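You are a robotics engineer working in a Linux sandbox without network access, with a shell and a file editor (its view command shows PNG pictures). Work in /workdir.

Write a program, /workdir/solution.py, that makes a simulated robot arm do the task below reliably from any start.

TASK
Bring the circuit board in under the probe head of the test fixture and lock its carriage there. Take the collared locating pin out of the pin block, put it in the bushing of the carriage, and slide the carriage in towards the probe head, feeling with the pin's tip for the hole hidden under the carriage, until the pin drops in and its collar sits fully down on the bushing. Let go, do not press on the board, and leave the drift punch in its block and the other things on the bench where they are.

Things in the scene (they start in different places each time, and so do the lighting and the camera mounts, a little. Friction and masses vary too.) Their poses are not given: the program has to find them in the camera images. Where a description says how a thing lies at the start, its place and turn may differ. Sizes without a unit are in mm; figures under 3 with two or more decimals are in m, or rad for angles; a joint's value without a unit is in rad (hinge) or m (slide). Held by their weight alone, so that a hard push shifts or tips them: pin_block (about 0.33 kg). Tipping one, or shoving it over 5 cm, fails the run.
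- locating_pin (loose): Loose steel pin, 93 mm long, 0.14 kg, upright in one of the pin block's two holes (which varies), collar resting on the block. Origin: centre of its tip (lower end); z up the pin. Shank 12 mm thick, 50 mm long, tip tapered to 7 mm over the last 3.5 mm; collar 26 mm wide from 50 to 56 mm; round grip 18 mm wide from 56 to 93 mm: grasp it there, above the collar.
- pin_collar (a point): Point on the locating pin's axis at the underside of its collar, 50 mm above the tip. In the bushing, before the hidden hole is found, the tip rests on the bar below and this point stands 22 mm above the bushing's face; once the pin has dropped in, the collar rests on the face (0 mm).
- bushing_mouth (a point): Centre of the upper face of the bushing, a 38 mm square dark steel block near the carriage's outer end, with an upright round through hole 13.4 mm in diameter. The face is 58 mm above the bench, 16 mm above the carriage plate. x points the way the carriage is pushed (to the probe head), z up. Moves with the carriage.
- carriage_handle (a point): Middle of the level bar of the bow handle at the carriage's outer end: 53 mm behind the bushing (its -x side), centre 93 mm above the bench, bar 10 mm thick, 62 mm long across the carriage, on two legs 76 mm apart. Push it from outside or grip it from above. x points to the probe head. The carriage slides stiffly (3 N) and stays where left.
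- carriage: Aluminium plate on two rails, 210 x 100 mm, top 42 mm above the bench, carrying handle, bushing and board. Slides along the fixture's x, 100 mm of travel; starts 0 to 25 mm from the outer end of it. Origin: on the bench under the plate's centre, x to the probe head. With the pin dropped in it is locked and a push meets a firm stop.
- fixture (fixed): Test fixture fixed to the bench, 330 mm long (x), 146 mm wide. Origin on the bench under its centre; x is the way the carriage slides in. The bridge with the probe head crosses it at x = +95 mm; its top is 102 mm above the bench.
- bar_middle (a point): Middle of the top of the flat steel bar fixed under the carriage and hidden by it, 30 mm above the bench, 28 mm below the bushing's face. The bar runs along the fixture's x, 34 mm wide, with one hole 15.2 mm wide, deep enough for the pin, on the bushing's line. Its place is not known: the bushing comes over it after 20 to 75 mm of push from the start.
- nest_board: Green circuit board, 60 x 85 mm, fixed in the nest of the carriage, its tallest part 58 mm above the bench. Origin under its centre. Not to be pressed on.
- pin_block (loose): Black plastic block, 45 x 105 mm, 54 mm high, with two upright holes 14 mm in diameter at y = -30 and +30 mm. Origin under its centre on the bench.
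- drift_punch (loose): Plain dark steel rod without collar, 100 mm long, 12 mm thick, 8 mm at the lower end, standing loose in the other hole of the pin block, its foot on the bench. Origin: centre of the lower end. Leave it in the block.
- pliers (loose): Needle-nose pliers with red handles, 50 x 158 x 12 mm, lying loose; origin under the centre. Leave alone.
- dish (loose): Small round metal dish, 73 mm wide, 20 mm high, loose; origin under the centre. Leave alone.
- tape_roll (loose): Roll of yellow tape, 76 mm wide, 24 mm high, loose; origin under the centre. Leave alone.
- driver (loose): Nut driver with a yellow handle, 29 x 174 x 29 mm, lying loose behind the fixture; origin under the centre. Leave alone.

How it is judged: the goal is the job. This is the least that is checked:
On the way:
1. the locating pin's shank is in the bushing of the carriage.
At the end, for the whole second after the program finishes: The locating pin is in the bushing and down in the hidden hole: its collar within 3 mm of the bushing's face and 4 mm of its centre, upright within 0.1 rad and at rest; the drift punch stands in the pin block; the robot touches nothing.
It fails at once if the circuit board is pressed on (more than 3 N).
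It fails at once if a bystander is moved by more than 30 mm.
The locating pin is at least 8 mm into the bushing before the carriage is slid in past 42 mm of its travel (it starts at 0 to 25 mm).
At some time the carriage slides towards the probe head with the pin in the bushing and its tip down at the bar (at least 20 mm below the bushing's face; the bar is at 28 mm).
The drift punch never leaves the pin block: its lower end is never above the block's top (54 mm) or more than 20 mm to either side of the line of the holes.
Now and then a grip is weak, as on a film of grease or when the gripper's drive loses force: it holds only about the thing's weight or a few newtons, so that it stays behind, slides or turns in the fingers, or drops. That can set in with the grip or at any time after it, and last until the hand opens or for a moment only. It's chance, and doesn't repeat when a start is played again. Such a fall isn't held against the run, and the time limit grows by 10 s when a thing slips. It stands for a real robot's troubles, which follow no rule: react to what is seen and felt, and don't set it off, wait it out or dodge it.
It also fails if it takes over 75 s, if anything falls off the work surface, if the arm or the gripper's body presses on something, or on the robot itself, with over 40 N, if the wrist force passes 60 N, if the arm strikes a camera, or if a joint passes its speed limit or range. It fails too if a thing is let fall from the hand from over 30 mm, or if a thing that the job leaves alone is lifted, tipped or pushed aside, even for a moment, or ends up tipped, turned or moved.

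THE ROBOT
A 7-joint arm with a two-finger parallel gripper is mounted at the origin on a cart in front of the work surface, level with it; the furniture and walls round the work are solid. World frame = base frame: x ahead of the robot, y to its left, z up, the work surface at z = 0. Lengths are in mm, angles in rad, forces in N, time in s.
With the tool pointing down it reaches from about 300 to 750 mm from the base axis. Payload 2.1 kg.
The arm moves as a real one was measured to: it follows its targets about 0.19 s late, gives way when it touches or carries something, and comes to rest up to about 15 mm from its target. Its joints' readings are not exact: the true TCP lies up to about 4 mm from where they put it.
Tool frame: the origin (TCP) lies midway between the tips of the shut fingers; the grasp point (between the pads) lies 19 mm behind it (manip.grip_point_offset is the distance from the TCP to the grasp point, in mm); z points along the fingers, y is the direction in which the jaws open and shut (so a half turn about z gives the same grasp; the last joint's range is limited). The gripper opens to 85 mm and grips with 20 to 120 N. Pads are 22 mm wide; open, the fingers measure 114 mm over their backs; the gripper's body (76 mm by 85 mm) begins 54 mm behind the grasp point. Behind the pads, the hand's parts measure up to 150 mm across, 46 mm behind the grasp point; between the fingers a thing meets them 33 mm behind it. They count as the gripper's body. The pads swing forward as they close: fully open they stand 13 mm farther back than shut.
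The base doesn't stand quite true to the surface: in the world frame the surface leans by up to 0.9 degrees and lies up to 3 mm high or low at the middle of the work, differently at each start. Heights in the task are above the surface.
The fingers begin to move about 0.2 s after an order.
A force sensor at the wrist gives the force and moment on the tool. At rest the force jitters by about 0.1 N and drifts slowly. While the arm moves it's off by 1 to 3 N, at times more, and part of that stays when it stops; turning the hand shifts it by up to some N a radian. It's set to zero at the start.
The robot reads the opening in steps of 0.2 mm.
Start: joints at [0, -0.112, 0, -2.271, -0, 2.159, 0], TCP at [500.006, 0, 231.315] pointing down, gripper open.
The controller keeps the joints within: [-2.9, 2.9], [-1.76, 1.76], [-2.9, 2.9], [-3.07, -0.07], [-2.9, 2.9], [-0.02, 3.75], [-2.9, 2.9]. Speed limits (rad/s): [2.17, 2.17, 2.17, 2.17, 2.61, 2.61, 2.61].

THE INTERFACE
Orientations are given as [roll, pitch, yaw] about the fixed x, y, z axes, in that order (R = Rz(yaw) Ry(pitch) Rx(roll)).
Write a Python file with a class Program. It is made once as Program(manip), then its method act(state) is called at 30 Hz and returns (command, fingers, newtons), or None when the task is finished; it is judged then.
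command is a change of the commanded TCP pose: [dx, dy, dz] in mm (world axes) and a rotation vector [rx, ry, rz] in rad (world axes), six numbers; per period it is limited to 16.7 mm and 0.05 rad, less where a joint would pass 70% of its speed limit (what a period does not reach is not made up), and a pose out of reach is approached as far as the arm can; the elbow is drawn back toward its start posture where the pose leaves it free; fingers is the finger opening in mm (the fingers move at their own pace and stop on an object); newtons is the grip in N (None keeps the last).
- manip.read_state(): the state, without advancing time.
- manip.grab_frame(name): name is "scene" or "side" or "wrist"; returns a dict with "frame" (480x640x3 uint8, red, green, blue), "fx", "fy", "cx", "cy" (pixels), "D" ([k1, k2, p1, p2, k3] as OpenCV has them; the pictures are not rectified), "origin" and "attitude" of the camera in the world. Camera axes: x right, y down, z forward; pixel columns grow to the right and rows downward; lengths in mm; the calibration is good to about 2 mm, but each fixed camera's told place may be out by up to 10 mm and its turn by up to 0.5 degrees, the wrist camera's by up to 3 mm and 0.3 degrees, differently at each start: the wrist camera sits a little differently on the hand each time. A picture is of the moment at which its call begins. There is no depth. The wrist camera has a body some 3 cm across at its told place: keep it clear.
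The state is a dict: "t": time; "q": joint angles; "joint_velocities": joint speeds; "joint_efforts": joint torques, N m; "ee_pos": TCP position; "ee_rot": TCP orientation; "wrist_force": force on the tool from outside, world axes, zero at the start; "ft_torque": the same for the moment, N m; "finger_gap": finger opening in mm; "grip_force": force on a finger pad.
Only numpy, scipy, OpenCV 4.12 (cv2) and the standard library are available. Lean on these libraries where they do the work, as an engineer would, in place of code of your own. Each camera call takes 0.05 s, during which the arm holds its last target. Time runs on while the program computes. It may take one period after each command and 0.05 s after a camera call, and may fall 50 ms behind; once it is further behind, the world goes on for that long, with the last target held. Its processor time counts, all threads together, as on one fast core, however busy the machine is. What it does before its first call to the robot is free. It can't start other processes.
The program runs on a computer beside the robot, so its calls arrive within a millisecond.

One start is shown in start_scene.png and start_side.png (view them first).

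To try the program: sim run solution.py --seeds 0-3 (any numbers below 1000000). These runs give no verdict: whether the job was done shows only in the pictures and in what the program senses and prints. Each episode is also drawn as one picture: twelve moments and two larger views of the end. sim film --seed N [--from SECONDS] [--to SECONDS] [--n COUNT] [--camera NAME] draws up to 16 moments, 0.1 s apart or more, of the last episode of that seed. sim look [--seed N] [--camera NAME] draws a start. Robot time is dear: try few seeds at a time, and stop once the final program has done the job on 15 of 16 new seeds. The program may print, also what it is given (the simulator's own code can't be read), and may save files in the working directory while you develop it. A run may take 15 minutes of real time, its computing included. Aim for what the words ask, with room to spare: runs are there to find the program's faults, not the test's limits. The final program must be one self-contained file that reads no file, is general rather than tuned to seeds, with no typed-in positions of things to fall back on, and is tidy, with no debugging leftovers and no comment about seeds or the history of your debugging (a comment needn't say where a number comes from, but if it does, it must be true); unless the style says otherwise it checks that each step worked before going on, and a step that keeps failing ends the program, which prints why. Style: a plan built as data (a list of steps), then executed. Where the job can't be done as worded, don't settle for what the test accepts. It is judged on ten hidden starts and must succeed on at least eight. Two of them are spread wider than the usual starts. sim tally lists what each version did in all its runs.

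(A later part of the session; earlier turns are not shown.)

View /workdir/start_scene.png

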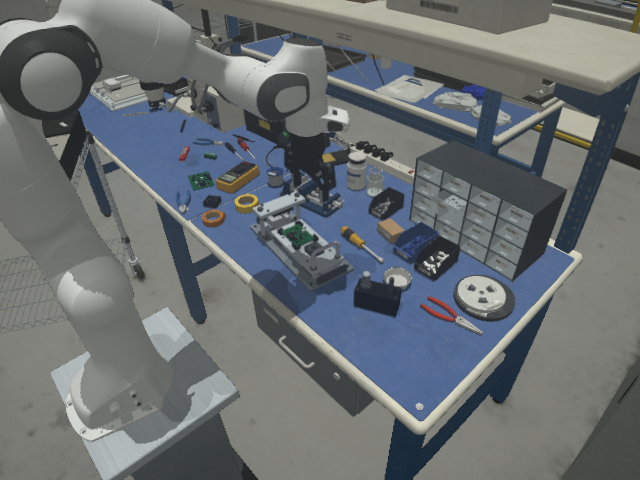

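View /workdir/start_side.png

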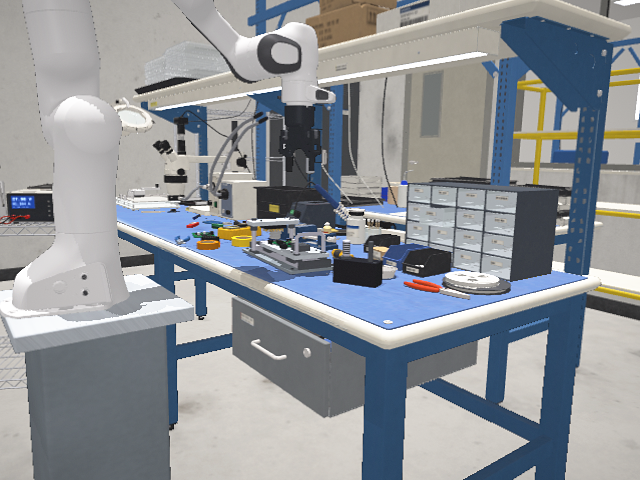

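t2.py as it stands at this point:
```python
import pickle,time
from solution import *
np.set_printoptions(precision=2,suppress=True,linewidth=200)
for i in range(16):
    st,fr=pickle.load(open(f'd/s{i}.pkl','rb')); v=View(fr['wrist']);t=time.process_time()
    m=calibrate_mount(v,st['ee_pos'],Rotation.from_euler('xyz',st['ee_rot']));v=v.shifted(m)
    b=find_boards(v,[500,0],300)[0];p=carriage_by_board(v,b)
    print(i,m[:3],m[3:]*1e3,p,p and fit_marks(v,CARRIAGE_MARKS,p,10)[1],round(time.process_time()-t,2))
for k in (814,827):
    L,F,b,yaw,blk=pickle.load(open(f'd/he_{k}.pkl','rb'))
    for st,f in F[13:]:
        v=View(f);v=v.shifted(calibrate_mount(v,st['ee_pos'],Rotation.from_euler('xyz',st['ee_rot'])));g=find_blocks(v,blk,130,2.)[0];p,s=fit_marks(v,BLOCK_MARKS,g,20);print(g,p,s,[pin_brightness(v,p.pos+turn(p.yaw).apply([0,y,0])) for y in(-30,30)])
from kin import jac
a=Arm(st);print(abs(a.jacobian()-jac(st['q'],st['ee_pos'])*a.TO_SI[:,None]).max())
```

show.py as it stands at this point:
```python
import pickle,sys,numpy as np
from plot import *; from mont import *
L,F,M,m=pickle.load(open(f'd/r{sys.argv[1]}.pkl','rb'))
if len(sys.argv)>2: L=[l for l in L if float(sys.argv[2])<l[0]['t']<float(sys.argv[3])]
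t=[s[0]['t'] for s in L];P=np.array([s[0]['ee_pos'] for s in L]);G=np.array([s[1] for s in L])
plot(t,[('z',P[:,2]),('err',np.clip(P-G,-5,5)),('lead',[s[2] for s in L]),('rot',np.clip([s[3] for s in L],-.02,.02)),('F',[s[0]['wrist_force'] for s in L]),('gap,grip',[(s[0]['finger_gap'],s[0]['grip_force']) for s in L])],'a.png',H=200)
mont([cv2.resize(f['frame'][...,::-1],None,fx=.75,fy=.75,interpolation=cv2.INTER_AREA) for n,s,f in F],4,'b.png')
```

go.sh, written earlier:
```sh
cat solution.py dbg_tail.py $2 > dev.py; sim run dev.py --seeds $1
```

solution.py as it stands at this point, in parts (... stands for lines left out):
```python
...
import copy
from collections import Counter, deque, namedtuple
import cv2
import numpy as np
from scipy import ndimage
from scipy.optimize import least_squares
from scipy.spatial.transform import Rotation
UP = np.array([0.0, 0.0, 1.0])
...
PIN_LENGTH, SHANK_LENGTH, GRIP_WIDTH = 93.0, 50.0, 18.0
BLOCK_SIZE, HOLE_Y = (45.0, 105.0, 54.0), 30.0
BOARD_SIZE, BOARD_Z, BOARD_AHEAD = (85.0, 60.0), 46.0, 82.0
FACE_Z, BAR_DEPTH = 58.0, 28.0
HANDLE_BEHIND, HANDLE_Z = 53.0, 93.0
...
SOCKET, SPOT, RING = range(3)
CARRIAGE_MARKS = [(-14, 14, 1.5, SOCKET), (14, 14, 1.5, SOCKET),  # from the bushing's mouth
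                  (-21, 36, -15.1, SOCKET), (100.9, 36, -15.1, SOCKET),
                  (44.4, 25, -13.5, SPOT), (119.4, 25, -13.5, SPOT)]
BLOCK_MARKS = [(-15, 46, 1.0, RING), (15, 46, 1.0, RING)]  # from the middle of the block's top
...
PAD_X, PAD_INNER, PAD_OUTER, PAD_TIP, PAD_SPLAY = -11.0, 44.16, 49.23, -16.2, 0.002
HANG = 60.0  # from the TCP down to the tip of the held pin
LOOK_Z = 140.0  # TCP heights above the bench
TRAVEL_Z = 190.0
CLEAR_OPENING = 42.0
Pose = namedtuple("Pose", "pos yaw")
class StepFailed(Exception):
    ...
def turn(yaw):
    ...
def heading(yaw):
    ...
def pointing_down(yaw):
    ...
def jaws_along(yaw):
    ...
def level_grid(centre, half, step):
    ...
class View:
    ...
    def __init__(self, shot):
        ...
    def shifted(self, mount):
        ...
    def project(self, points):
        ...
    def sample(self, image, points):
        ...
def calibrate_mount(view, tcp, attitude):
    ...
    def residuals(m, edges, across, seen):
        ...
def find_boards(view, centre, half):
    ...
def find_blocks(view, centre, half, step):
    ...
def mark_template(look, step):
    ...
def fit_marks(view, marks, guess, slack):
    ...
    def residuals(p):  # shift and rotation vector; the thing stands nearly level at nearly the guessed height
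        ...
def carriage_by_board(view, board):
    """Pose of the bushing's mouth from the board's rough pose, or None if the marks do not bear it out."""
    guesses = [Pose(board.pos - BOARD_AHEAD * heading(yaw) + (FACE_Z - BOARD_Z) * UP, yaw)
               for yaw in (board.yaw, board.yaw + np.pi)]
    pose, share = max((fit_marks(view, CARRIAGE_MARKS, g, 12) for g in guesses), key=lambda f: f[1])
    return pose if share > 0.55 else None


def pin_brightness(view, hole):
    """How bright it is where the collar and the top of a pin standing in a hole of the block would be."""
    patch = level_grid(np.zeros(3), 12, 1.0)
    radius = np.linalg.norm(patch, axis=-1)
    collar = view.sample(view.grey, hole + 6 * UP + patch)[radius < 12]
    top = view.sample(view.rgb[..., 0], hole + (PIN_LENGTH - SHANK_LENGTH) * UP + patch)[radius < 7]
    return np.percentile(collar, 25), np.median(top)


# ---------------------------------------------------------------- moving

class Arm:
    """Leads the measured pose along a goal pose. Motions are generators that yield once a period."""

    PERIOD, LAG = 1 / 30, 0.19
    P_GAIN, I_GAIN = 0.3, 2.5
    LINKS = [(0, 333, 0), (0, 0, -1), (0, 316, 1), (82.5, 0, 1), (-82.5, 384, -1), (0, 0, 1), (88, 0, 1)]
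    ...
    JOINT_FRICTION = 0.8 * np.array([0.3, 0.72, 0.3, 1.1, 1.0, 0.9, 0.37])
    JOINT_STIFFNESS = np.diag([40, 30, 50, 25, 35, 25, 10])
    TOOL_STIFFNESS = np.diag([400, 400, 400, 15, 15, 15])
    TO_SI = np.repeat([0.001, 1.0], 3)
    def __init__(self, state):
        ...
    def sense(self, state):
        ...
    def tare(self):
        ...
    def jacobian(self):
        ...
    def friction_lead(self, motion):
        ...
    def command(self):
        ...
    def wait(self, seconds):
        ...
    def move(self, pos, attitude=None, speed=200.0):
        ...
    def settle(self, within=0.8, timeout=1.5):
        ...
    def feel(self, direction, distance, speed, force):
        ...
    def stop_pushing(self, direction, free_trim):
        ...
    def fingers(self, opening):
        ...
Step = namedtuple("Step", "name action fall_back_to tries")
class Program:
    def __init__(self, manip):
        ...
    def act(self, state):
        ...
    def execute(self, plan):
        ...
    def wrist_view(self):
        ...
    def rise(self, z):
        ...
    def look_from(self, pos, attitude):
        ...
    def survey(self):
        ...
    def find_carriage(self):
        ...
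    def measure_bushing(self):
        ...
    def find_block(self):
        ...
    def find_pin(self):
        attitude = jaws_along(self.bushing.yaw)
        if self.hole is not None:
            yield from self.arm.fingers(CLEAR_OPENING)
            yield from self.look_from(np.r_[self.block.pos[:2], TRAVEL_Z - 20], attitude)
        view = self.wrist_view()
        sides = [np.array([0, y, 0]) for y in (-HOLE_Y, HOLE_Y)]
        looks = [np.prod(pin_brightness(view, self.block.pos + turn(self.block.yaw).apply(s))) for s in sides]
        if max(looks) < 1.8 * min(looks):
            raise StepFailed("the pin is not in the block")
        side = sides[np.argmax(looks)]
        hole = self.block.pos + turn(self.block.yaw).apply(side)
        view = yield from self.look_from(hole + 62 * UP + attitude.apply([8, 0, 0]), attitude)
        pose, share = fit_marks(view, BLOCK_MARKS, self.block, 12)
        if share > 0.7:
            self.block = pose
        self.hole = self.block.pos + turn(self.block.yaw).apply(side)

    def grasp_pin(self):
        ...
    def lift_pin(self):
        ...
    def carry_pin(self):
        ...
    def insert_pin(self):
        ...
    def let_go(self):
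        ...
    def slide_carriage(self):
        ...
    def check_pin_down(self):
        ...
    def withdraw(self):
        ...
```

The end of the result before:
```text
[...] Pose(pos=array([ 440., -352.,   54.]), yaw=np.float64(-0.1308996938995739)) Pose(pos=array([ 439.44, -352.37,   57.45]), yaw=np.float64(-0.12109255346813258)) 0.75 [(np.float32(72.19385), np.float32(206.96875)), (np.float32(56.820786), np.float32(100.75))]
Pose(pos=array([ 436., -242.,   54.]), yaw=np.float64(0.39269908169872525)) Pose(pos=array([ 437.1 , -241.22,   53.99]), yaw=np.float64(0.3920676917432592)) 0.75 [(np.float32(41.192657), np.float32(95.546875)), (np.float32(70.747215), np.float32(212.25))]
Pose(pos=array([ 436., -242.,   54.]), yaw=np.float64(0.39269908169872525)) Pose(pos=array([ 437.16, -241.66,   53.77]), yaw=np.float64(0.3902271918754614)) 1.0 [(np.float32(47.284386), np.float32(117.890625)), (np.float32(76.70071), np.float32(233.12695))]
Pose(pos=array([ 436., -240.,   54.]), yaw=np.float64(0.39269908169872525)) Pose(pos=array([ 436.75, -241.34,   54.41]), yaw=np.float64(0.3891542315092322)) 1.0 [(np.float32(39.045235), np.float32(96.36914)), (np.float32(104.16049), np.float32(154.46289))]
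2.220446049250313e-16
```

```bash
cd /workdir; python3 - <<'E'
s=open('solution.py').read()
a=s.index('def pin_brightness');b=s.index('# ---------------------------------------------------------------- moving')
s=s[:a]+'''def collar_contrast(view, hole):
    """How many times brighter than the block's top it is where a collar on a hole would face the camera."""
    towards = view.origin - hole
    spokes = np.array([heading(np.arctan2(towards[1], towards[0]) + a) for a in np.linspace(-1.5, 1.5, 31)])
    collar = view.sample(view.grey, hole + 6 * UP + 11.3 * spokes)
    block = view.sample(view.grey, hole + 17.5 * spokes)
    return np.median((collar + 5) / (block + 5))


'''+s[b:]
s=s.replace('''np.prod(pin_brightness(view, self.block.pos + turn(self.block.yaw).apply(s)))''','collar_contrast(view, self.block.pos + turn(self.block.yaw).apply(s))').replace('if max(looks) < 1.8 * min(looks):','print("looks",looks)\n        if max(looks) < 1.3:')
open('solution.py','w').write(s)
E
sed -i s/pin_brightness/collar_contrast/ t2.py; python3 t2.py | tail -7 | cut -c150-; sh go.sh 0; python3 show.py 80990
```

View /workdir/a.png

View /workdir/b.png

```text
1250067)) 0.75 [np.float32(1.9118359), np.float32(0.9860633)]
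6271674)) 0.75 [np.float32(2.241746), np.float32(0.9730158)]
6813258)) 0.75 [np.float32(1.4669191), np.float32(0.9784795)]
32592)) 0.75 [np.float32(0.9886389), np.float32(2.2252696)]
54614)) 1.0 [np.float32(0.9714847), np.float32(2.0293555)]
92322)) 1.0 [np.float32(0.98298645), np.float32(2.1719768)]

seed 0: ran (39.58 s, 0.16 s of it while the program computed)
  peaks (forces smoothed over 0.04 s; joint_speed as a share of its limit): {'wrist_N': 12.95, 'joint_speed': 0.31}
  printed:
       fit 6 [ 512.35 -138.92   62.53] 1.284 d [-1.78  0.66  4.53] 1.0
       fit 6 [558.99  18.28  61.9 ] 4.425 d [-1.43  0.52  3.9 ] 0.42
       fit 6 [ 514.28 -137.52   61.11] 1.286 d [ 1.93  1.4  -1.42] 1.0
       fit 2 [ 596.48 -353.07   54.94] 0.325 d [0.52 0.92 0.94] 0.75
    looks [np.float32(0.9881172), np.float32(2.158731)]
       fit 2 [ 596.73 -352.51   55.04] 0.327 d [0.25 0.56 0.1 ] 0.75
    depth 29.13944787681413
       fit 6 [ 514.25 -137.58   61.44] 1.286 d [-0.03 -0.06  0.33] 0.92
    pushed 55.102051573466994
       fit 6 [529.13 -84.52  61.45] 1.284 d [-0.62  0.18  0.01] 0.75
    proud 1.4864460650518367
    38.3 s: done, the carriage is locked.
    KEY 80990 [-3.02 -1.31  1.51] [-0.09  2.73  1.46] survey@0.0 find_carriage@0.0 measure_bushing@0.0 find_block@1.8 find_pin@3.8 grasp_pin@5.0 lift_pin@9.6 carry_pin@12.5 insert_pin@13.8 let_go@19.2 slide_carriage@20.7 check_pin_is_down@30.6 withdraw@36.8
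seed 0 drawn, picture: /workdir/pics/film_20_0.png
1 run
```

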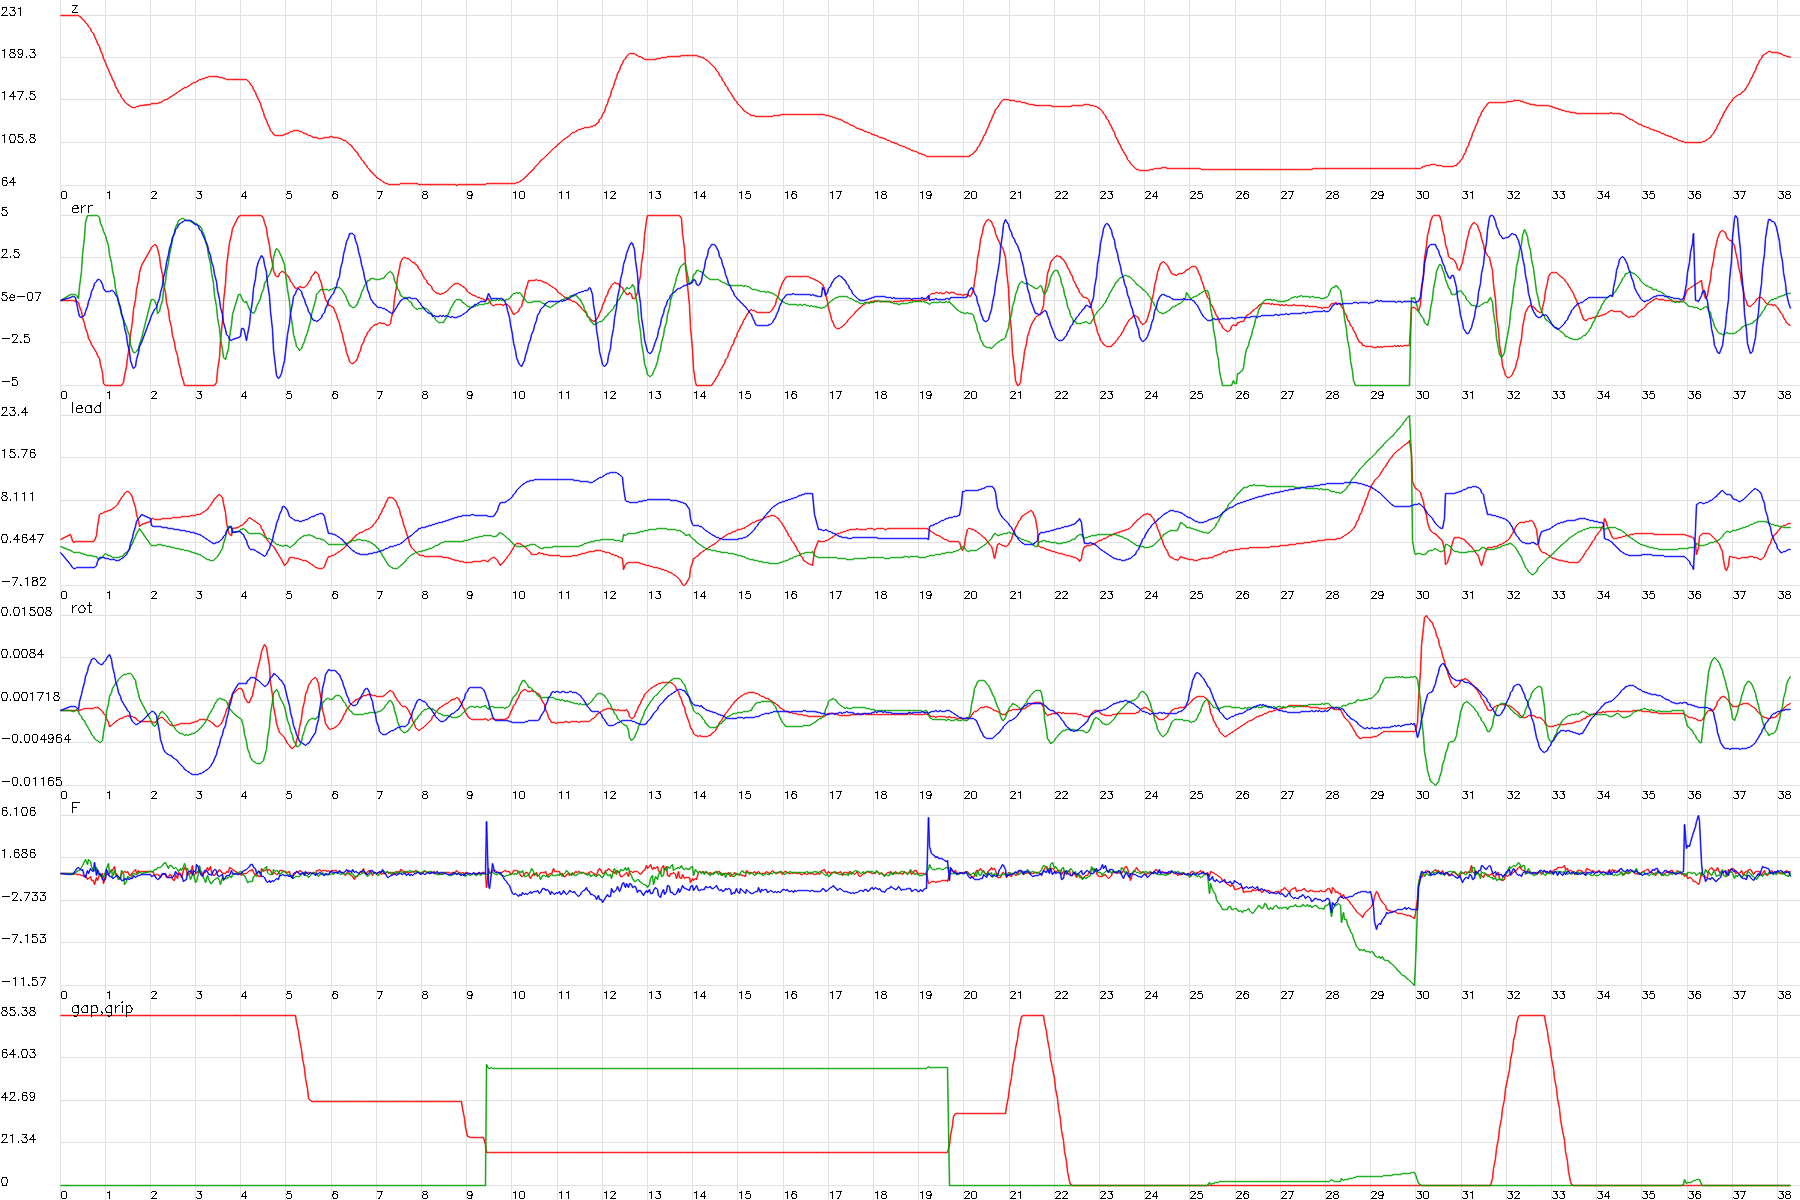

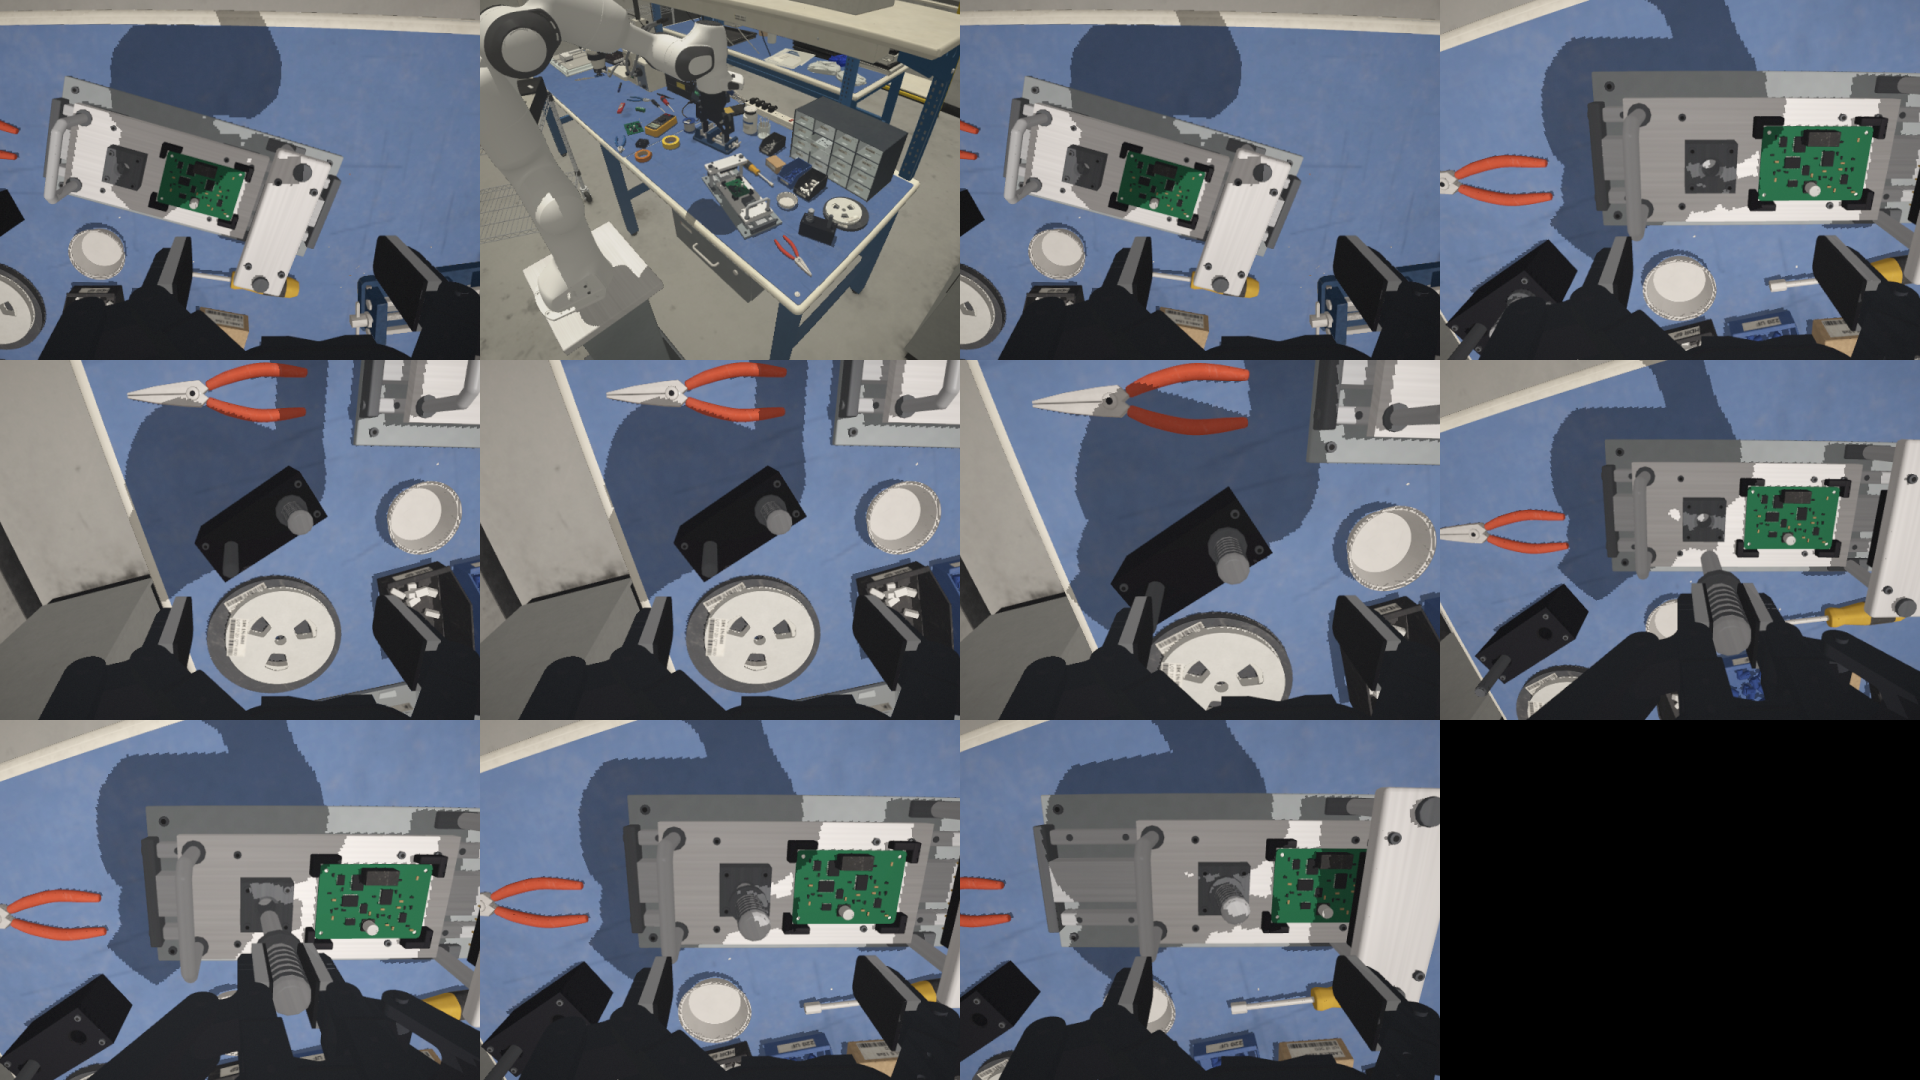

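View /workdir/pics/film_20_0.png

```bash
cd /workdir; sh go.sh 1-6
```

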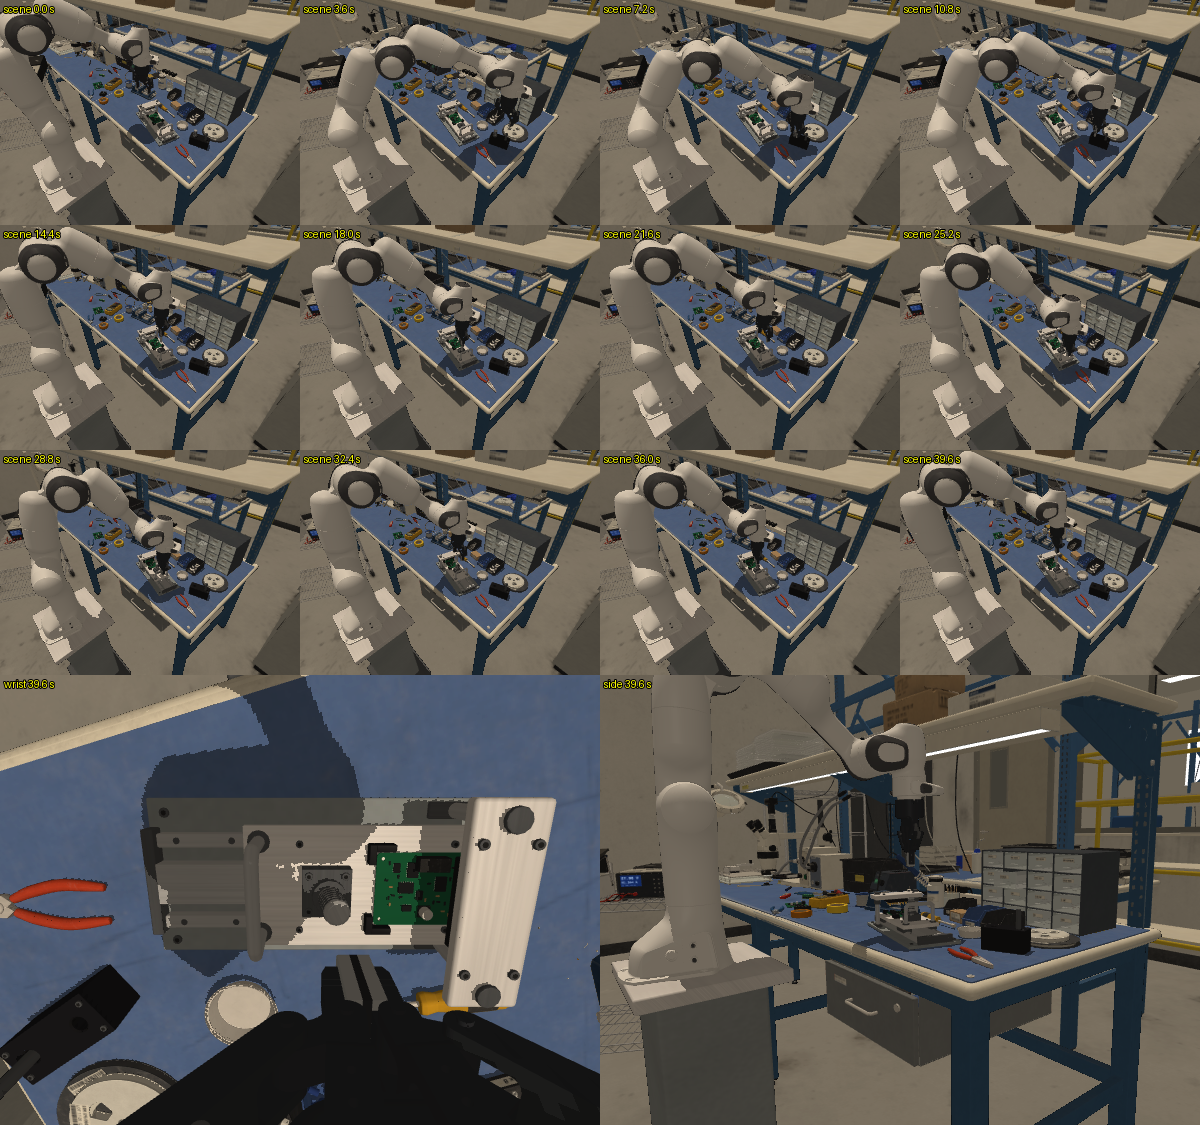

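```text
seed 1: ran (39.86 s, 0.21 s of it while the program computed)
  peaks (forces smoothed over 0.04 s; joint_speed as a share of its limit): {'wrist_N': 12.8, 'joint_speed': 0.25}
  printed:
       fit 6 [495.25  51.23  59.08] 1.806 d [-0.05  0.01  1.08] 1.0
       fit 6 [456.85 210.4   59.04] 4.951 d [ 0.18 -0.21  1.04] 0.33
       fit 6 [494.77  52.96  59.51] 1.809 d [-0.48  1.72  0.43] 1.0
       fit 2 [ 617.94 -201.64   54.25] -0.04 d [-0.03  0.35  0.25] 0.75
    looks [np.float32(1.7895397), np.float32(1.017218)]
       fit 2 [ 618.51 -200.83   53.78] -0.041 d [ 0.57  0.81 -0.46] 0.75
    depth 29.074658433014804
       fit 6 [494.78  52.87  59.65] 1.808 d [ 0.01 -0.09  0.14] 0.92
    pushed 53.05355579392712
       fit 6 [481.83 104.24  59.78] 1.808 d [-0.48 -0.19  0.13] 0.92
    proud 1.549883250353858
    38.6 s: done, the carriage is locked.
    KEY 81914 [ 0.29 -0.87  1.31] [-0.77  0.16  0.52] survey@0.0 find_carriage@0.0 measure_bushing@0.0 find_block@1.5 find_pin@3.8 grasp_pin@5.0 lift_pin@9.6 carry_pin@12.5 insert_pin@14.4 let_go@19.5 slide_carriage@20.9 check_pin_is_down@31.1 withdraw@37.1
seed 2: ran (40.38 s, 0.19 s of it while the program computed)
  peaks (forces smoothed over 0.04 s; joint_speed as a share of its limit): {'wrist_N': 13.2, 'joint_speed': 0.2}
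  printed:
       fit 6 [473.33  14.02  59.05] 1.326 d [-0.23 -0.34  1.05] 1.0
       fit 6 [512.83 172.96  58.91] 4.469 d [-0.51 -0.51  0.91] 0.33
       fit 6 [473.35  15.25  58.73] 1.328 d [ 0.01  1.23 -0.32] 1.0
       fit 2 [ 452.1 -409.1   50.7] 0.046 d [ 2.12  0.87 -3.3 ] 0.75
    looks [np.float32(0.9400079), np.float32(1.8706843)]
       fit 2 [ 452.73 -408.52   50.51] 0.047 d [ 0.63  0.58 -0.19] 0.75
    depth 28.499724875469468
       fit 6 [473.35  15.21  58.71] 1.328 d [ 0.   -0.04 -0.02] 0.92
    pushed 54.66667727357835
       fit 6 [485.99  68.69  59.47] 1.328 d [-0.5   0.42  0.75] 0.75
    proud 1.4225700313041045
    39.1 s: done, the carriage is locked.
    KEY 80812 [-1.96 -1.75  0.2 ] [-1.67 -1.81 -3.52] survey@0.0 find_carriage@0.0 measure_bushing@0.0 find_block@1.4 find_pin@4.4 grasp_pin@5.6 lift_pin@10.2 carry_pin@13.1 insert_pin@15.5 let_go@21.1 slide_carriage@22.5 check_pin_is_down@32.0 withdraw@37.6
seed 3: ran (41.19 s, 0.21 s of it while the program computed)
  peaks (forces smoothed over 0.04 s; joint_speed as a share of its limit): {'wrist_N': 12.47, 'joint_speed': 0.23}
  printed:
       fit 6 [550.58  30.29  57.54] 1.598 d [-0.88  1.08 -0.46] 1.0
       fit 6 [543.35 192.84  61.37] 4.755 d [-1.28 -0.23  3.37] 0.25
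       fit 6 [550.48  32.81  57.52] 1.601 d [-0.1   2.51 -0.02] 1.0
       fit 2 [ 430.44 -278.96   49.53] -0.106 d [ 0.47 -0.98 -4.47] 0.75
    looks [np.float32(1.4174887), np.float32(1.0034148)]
       fit 2 [ 431.34 -278.16   49.29] -0.108 d [ 0.9   0.81 -0.24] 0.75
    depth 29.601632336845213
       fit 6 [550.46  32.71  57.61] 1.601 d [-0.01 -0.1   0.09] 0.92
    pushed 58.77939599191065
       fit 6 [548.09  91.31  57.63] 1.6 d [-0.61 -0.15  0.03] 0.92
    proud 1.5215620971883936
    39.9 s: done, the carriage is locked.
    KEY 80773 [-1.92  0.19  2.27] [-0.75  1.31  1.58] survey@0.0 find_carriage@0.0 measure_bushing@0.0 find_block@1.6 find_pin@4.2 grasp_pin@5.4 lift_pin@10.0 carry_pin@12.9 insert_pin@15.1 let_go@20.6 slide_carriage@22.0 check_pin_is_down@32.2 withdraw@38.4
seed 4: ran (50.2 s, 0.2 s of it while the program computed)
  peaks (forces smoothed over 0.04 s; joint_speed as a share of its limit): {'wrist_N': 13.91, 'joint_speed': 0.22}
  printed:
       fit 6 [511.32  42.38  62.05] 1.314 d [-1.09 -1.13  4.05] 1.0
       fit 6 [553.14 201.    60.83] 4.452 d [-0.67 -1.2   2.83] 0.42
       fit 6 [510.46  43.95  63.1 ] 1.315 d [-0.86  1.57  1.04] 1.0
       fit 2 [ 526.87 -390.85   60.15] 0.302 d [-1.11  1.13  6.15] 0.75
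    looks [np.float32(1.0025), np.float32(1.8242683)]
       fit 2 [ 526.82 -390.42   60.48] 0.302 d [-0.05  0.43  0.33] 0.75
    13.1 s: 'lift pin' failed: the pin slipped out of the fingers
    looks [np.float32(1.0046965), np.float32(1.8579338)]
       fit 2 [ 526.77 -390.43   60.53] 0.303 d [-0.05 -0.01  0.04] 0.75
    depth 28.493706930450415
       fit 6 [510.51  43.79  63.1 ] 1.315 d [ 0.05 -0.16  0.  ] 0.92
    pushed 44.14083164009611
       fit 6 [520.97  86.71  62.95] 1.314 d [-0.7   0.22 -0.15] 0.92
    proud 0.9285996389344433
    48.9 s: done, the carriage is locked.
    KEY 84666 [-1.14  1.44 -1.75] [-1.61 -1.03  9.17] survey@0.0 find_carriage@0.0 measure_bushing@0.0 find_block@1.5 find_pin@4.5 grasp_pin@5.6 lift_pin@10.2 find_pin@13.1 grasp_pin@15.8 lift_pin@20.5 carry_pin@23.3 insert_pin@25.7 let_go@31.0 slide_carriage@32.5 check_pin_is_down@41.8 withdraw@47.4
seed 5: ran (39.18 s, 0.17 s of it while the program computed)
  peaks (forces smoothed over 0.04 s; joint_speed as a share of its limit): {'wrist_N': 12.81, 'joint_speed': 0.18}
  printed:
       fit 6 [514.55 -46.67  58.78] 1.434 d [-0.51 -0.08  0.78] 1.0
       fit 6 [536.7  115.84  58.91] 4.576 d [-0.03 -0.13  0.91] 0.33
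       fit 6 [515.44 -45.34  58.12] 1.436 d [ 0.89  1.33 -0.66] 1.0
       fit 2 [ 461.25 -277.01   50.67] 0.265 d [ 1.31 -1.02 -3.33] 0.75
    looks [np.float32(0.65834475), np.float32(1.8297722)]
       fit 2 [ 461.54 -276.27   50.61] 0.266 d [ 0.28  0.74 -0.06] 0.75
    depth 25.415083379633145
       fit 6 [515.43 -45.35  58.01] 1.436 d [-0.01 -0.02 -0.11] 0.92
    pushed 57.774962324949136
       fit 6 [522.74  12.4   58.72] 1.437 d [-0.44  0.5   0.71] 0.92
    proud 1.5764728858449928
    37.9 s: done, the carriage is locked.
    KEY 80324 [-2.73  2.61  0.64] [-1.05  1.58 -3.06] survey@0.0 find_carriage@0.0 measure_bushing@0.0 find_block@1.5 find_pin@3.6 grasp_pin@4.7 lift_pin@9.4 carry_pin@12.3 insert_pin@13.7 let_go@18.9 slide_carriage@20.4 check_pin_is_down@30.4 withdraw@36.4
seed 6: ran (38.9 s, 0.18 s of it while the program computed)
  peaks (forces smoothed over 0.04 s; joint_speed as a share of its limit): {'wrist_N': 12.34, 'joint_speed': 0.19}
  printed:
       fit 6 [501.88  -1.84  61.88] 1.485 d [-0.23 -0.99  3.88] 1.0
       fit 6 [515.46 161.51  60.6 ] 4.631 d [-1.07 -1.01  2.6 ] 0.42
       fit 6 [501.94  -0.26  62.1 ] 1.486 d [0.06 1.57 0.22] 1.0
       fit 2 [ 453.12 -339.31   57.82] -0.078 d [-0.86  0.7   3.82] 0.75
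    looks [np.float32(0.9932773), np.float32(2.049387)]
       fit 2 [ 453.32 -338.83   58.05] -0.077 d [0.2  0.48 0.23] 0.75
    depth 27.855238516968868
       fit 6 [501.92  -0.47  62.23] 1.486 d [-0.02 -0.2   0.13] 0.92
    pushed 42.527246914317594
       fit 6 [505.1   41.79  62.25] 1.486 d [-0.42 -0.12  0.01] 0.75
    proud 1.4922360395698462
    37.6 s: done, the carriage is locked.
    KEY 84440 [-2.75 -0.26  3.24] [-0.55  0.97  1.03] survey@0.0 find_carriage@0.0 measure_bushing@0.0 find_block@1.4 find_pin@4.0 grasp_pin@5.1 lift_pin@9.7 carry_pin@12.6 insert_pin@14.5 let_go@19.5 slide_carriage@21.0 check_pin_is_down@30.2 withdraw@36.2
seed 1 drawn, picture: /workdir/pics/film_26_1.png
seed 2 drawn, picture: /workdir/pics/film_26_2.png
seed 3 drawn, picture: /workdir/pics/film_26_3.png
seed 4 drawn, picture: /workdir/pics/film_26_4.png
seed 5 drawn, picture: /workdir/pics/film_26_5.png
seed 6 drawn, picture: /workdir/pics/film_26_6.png
6 run
```

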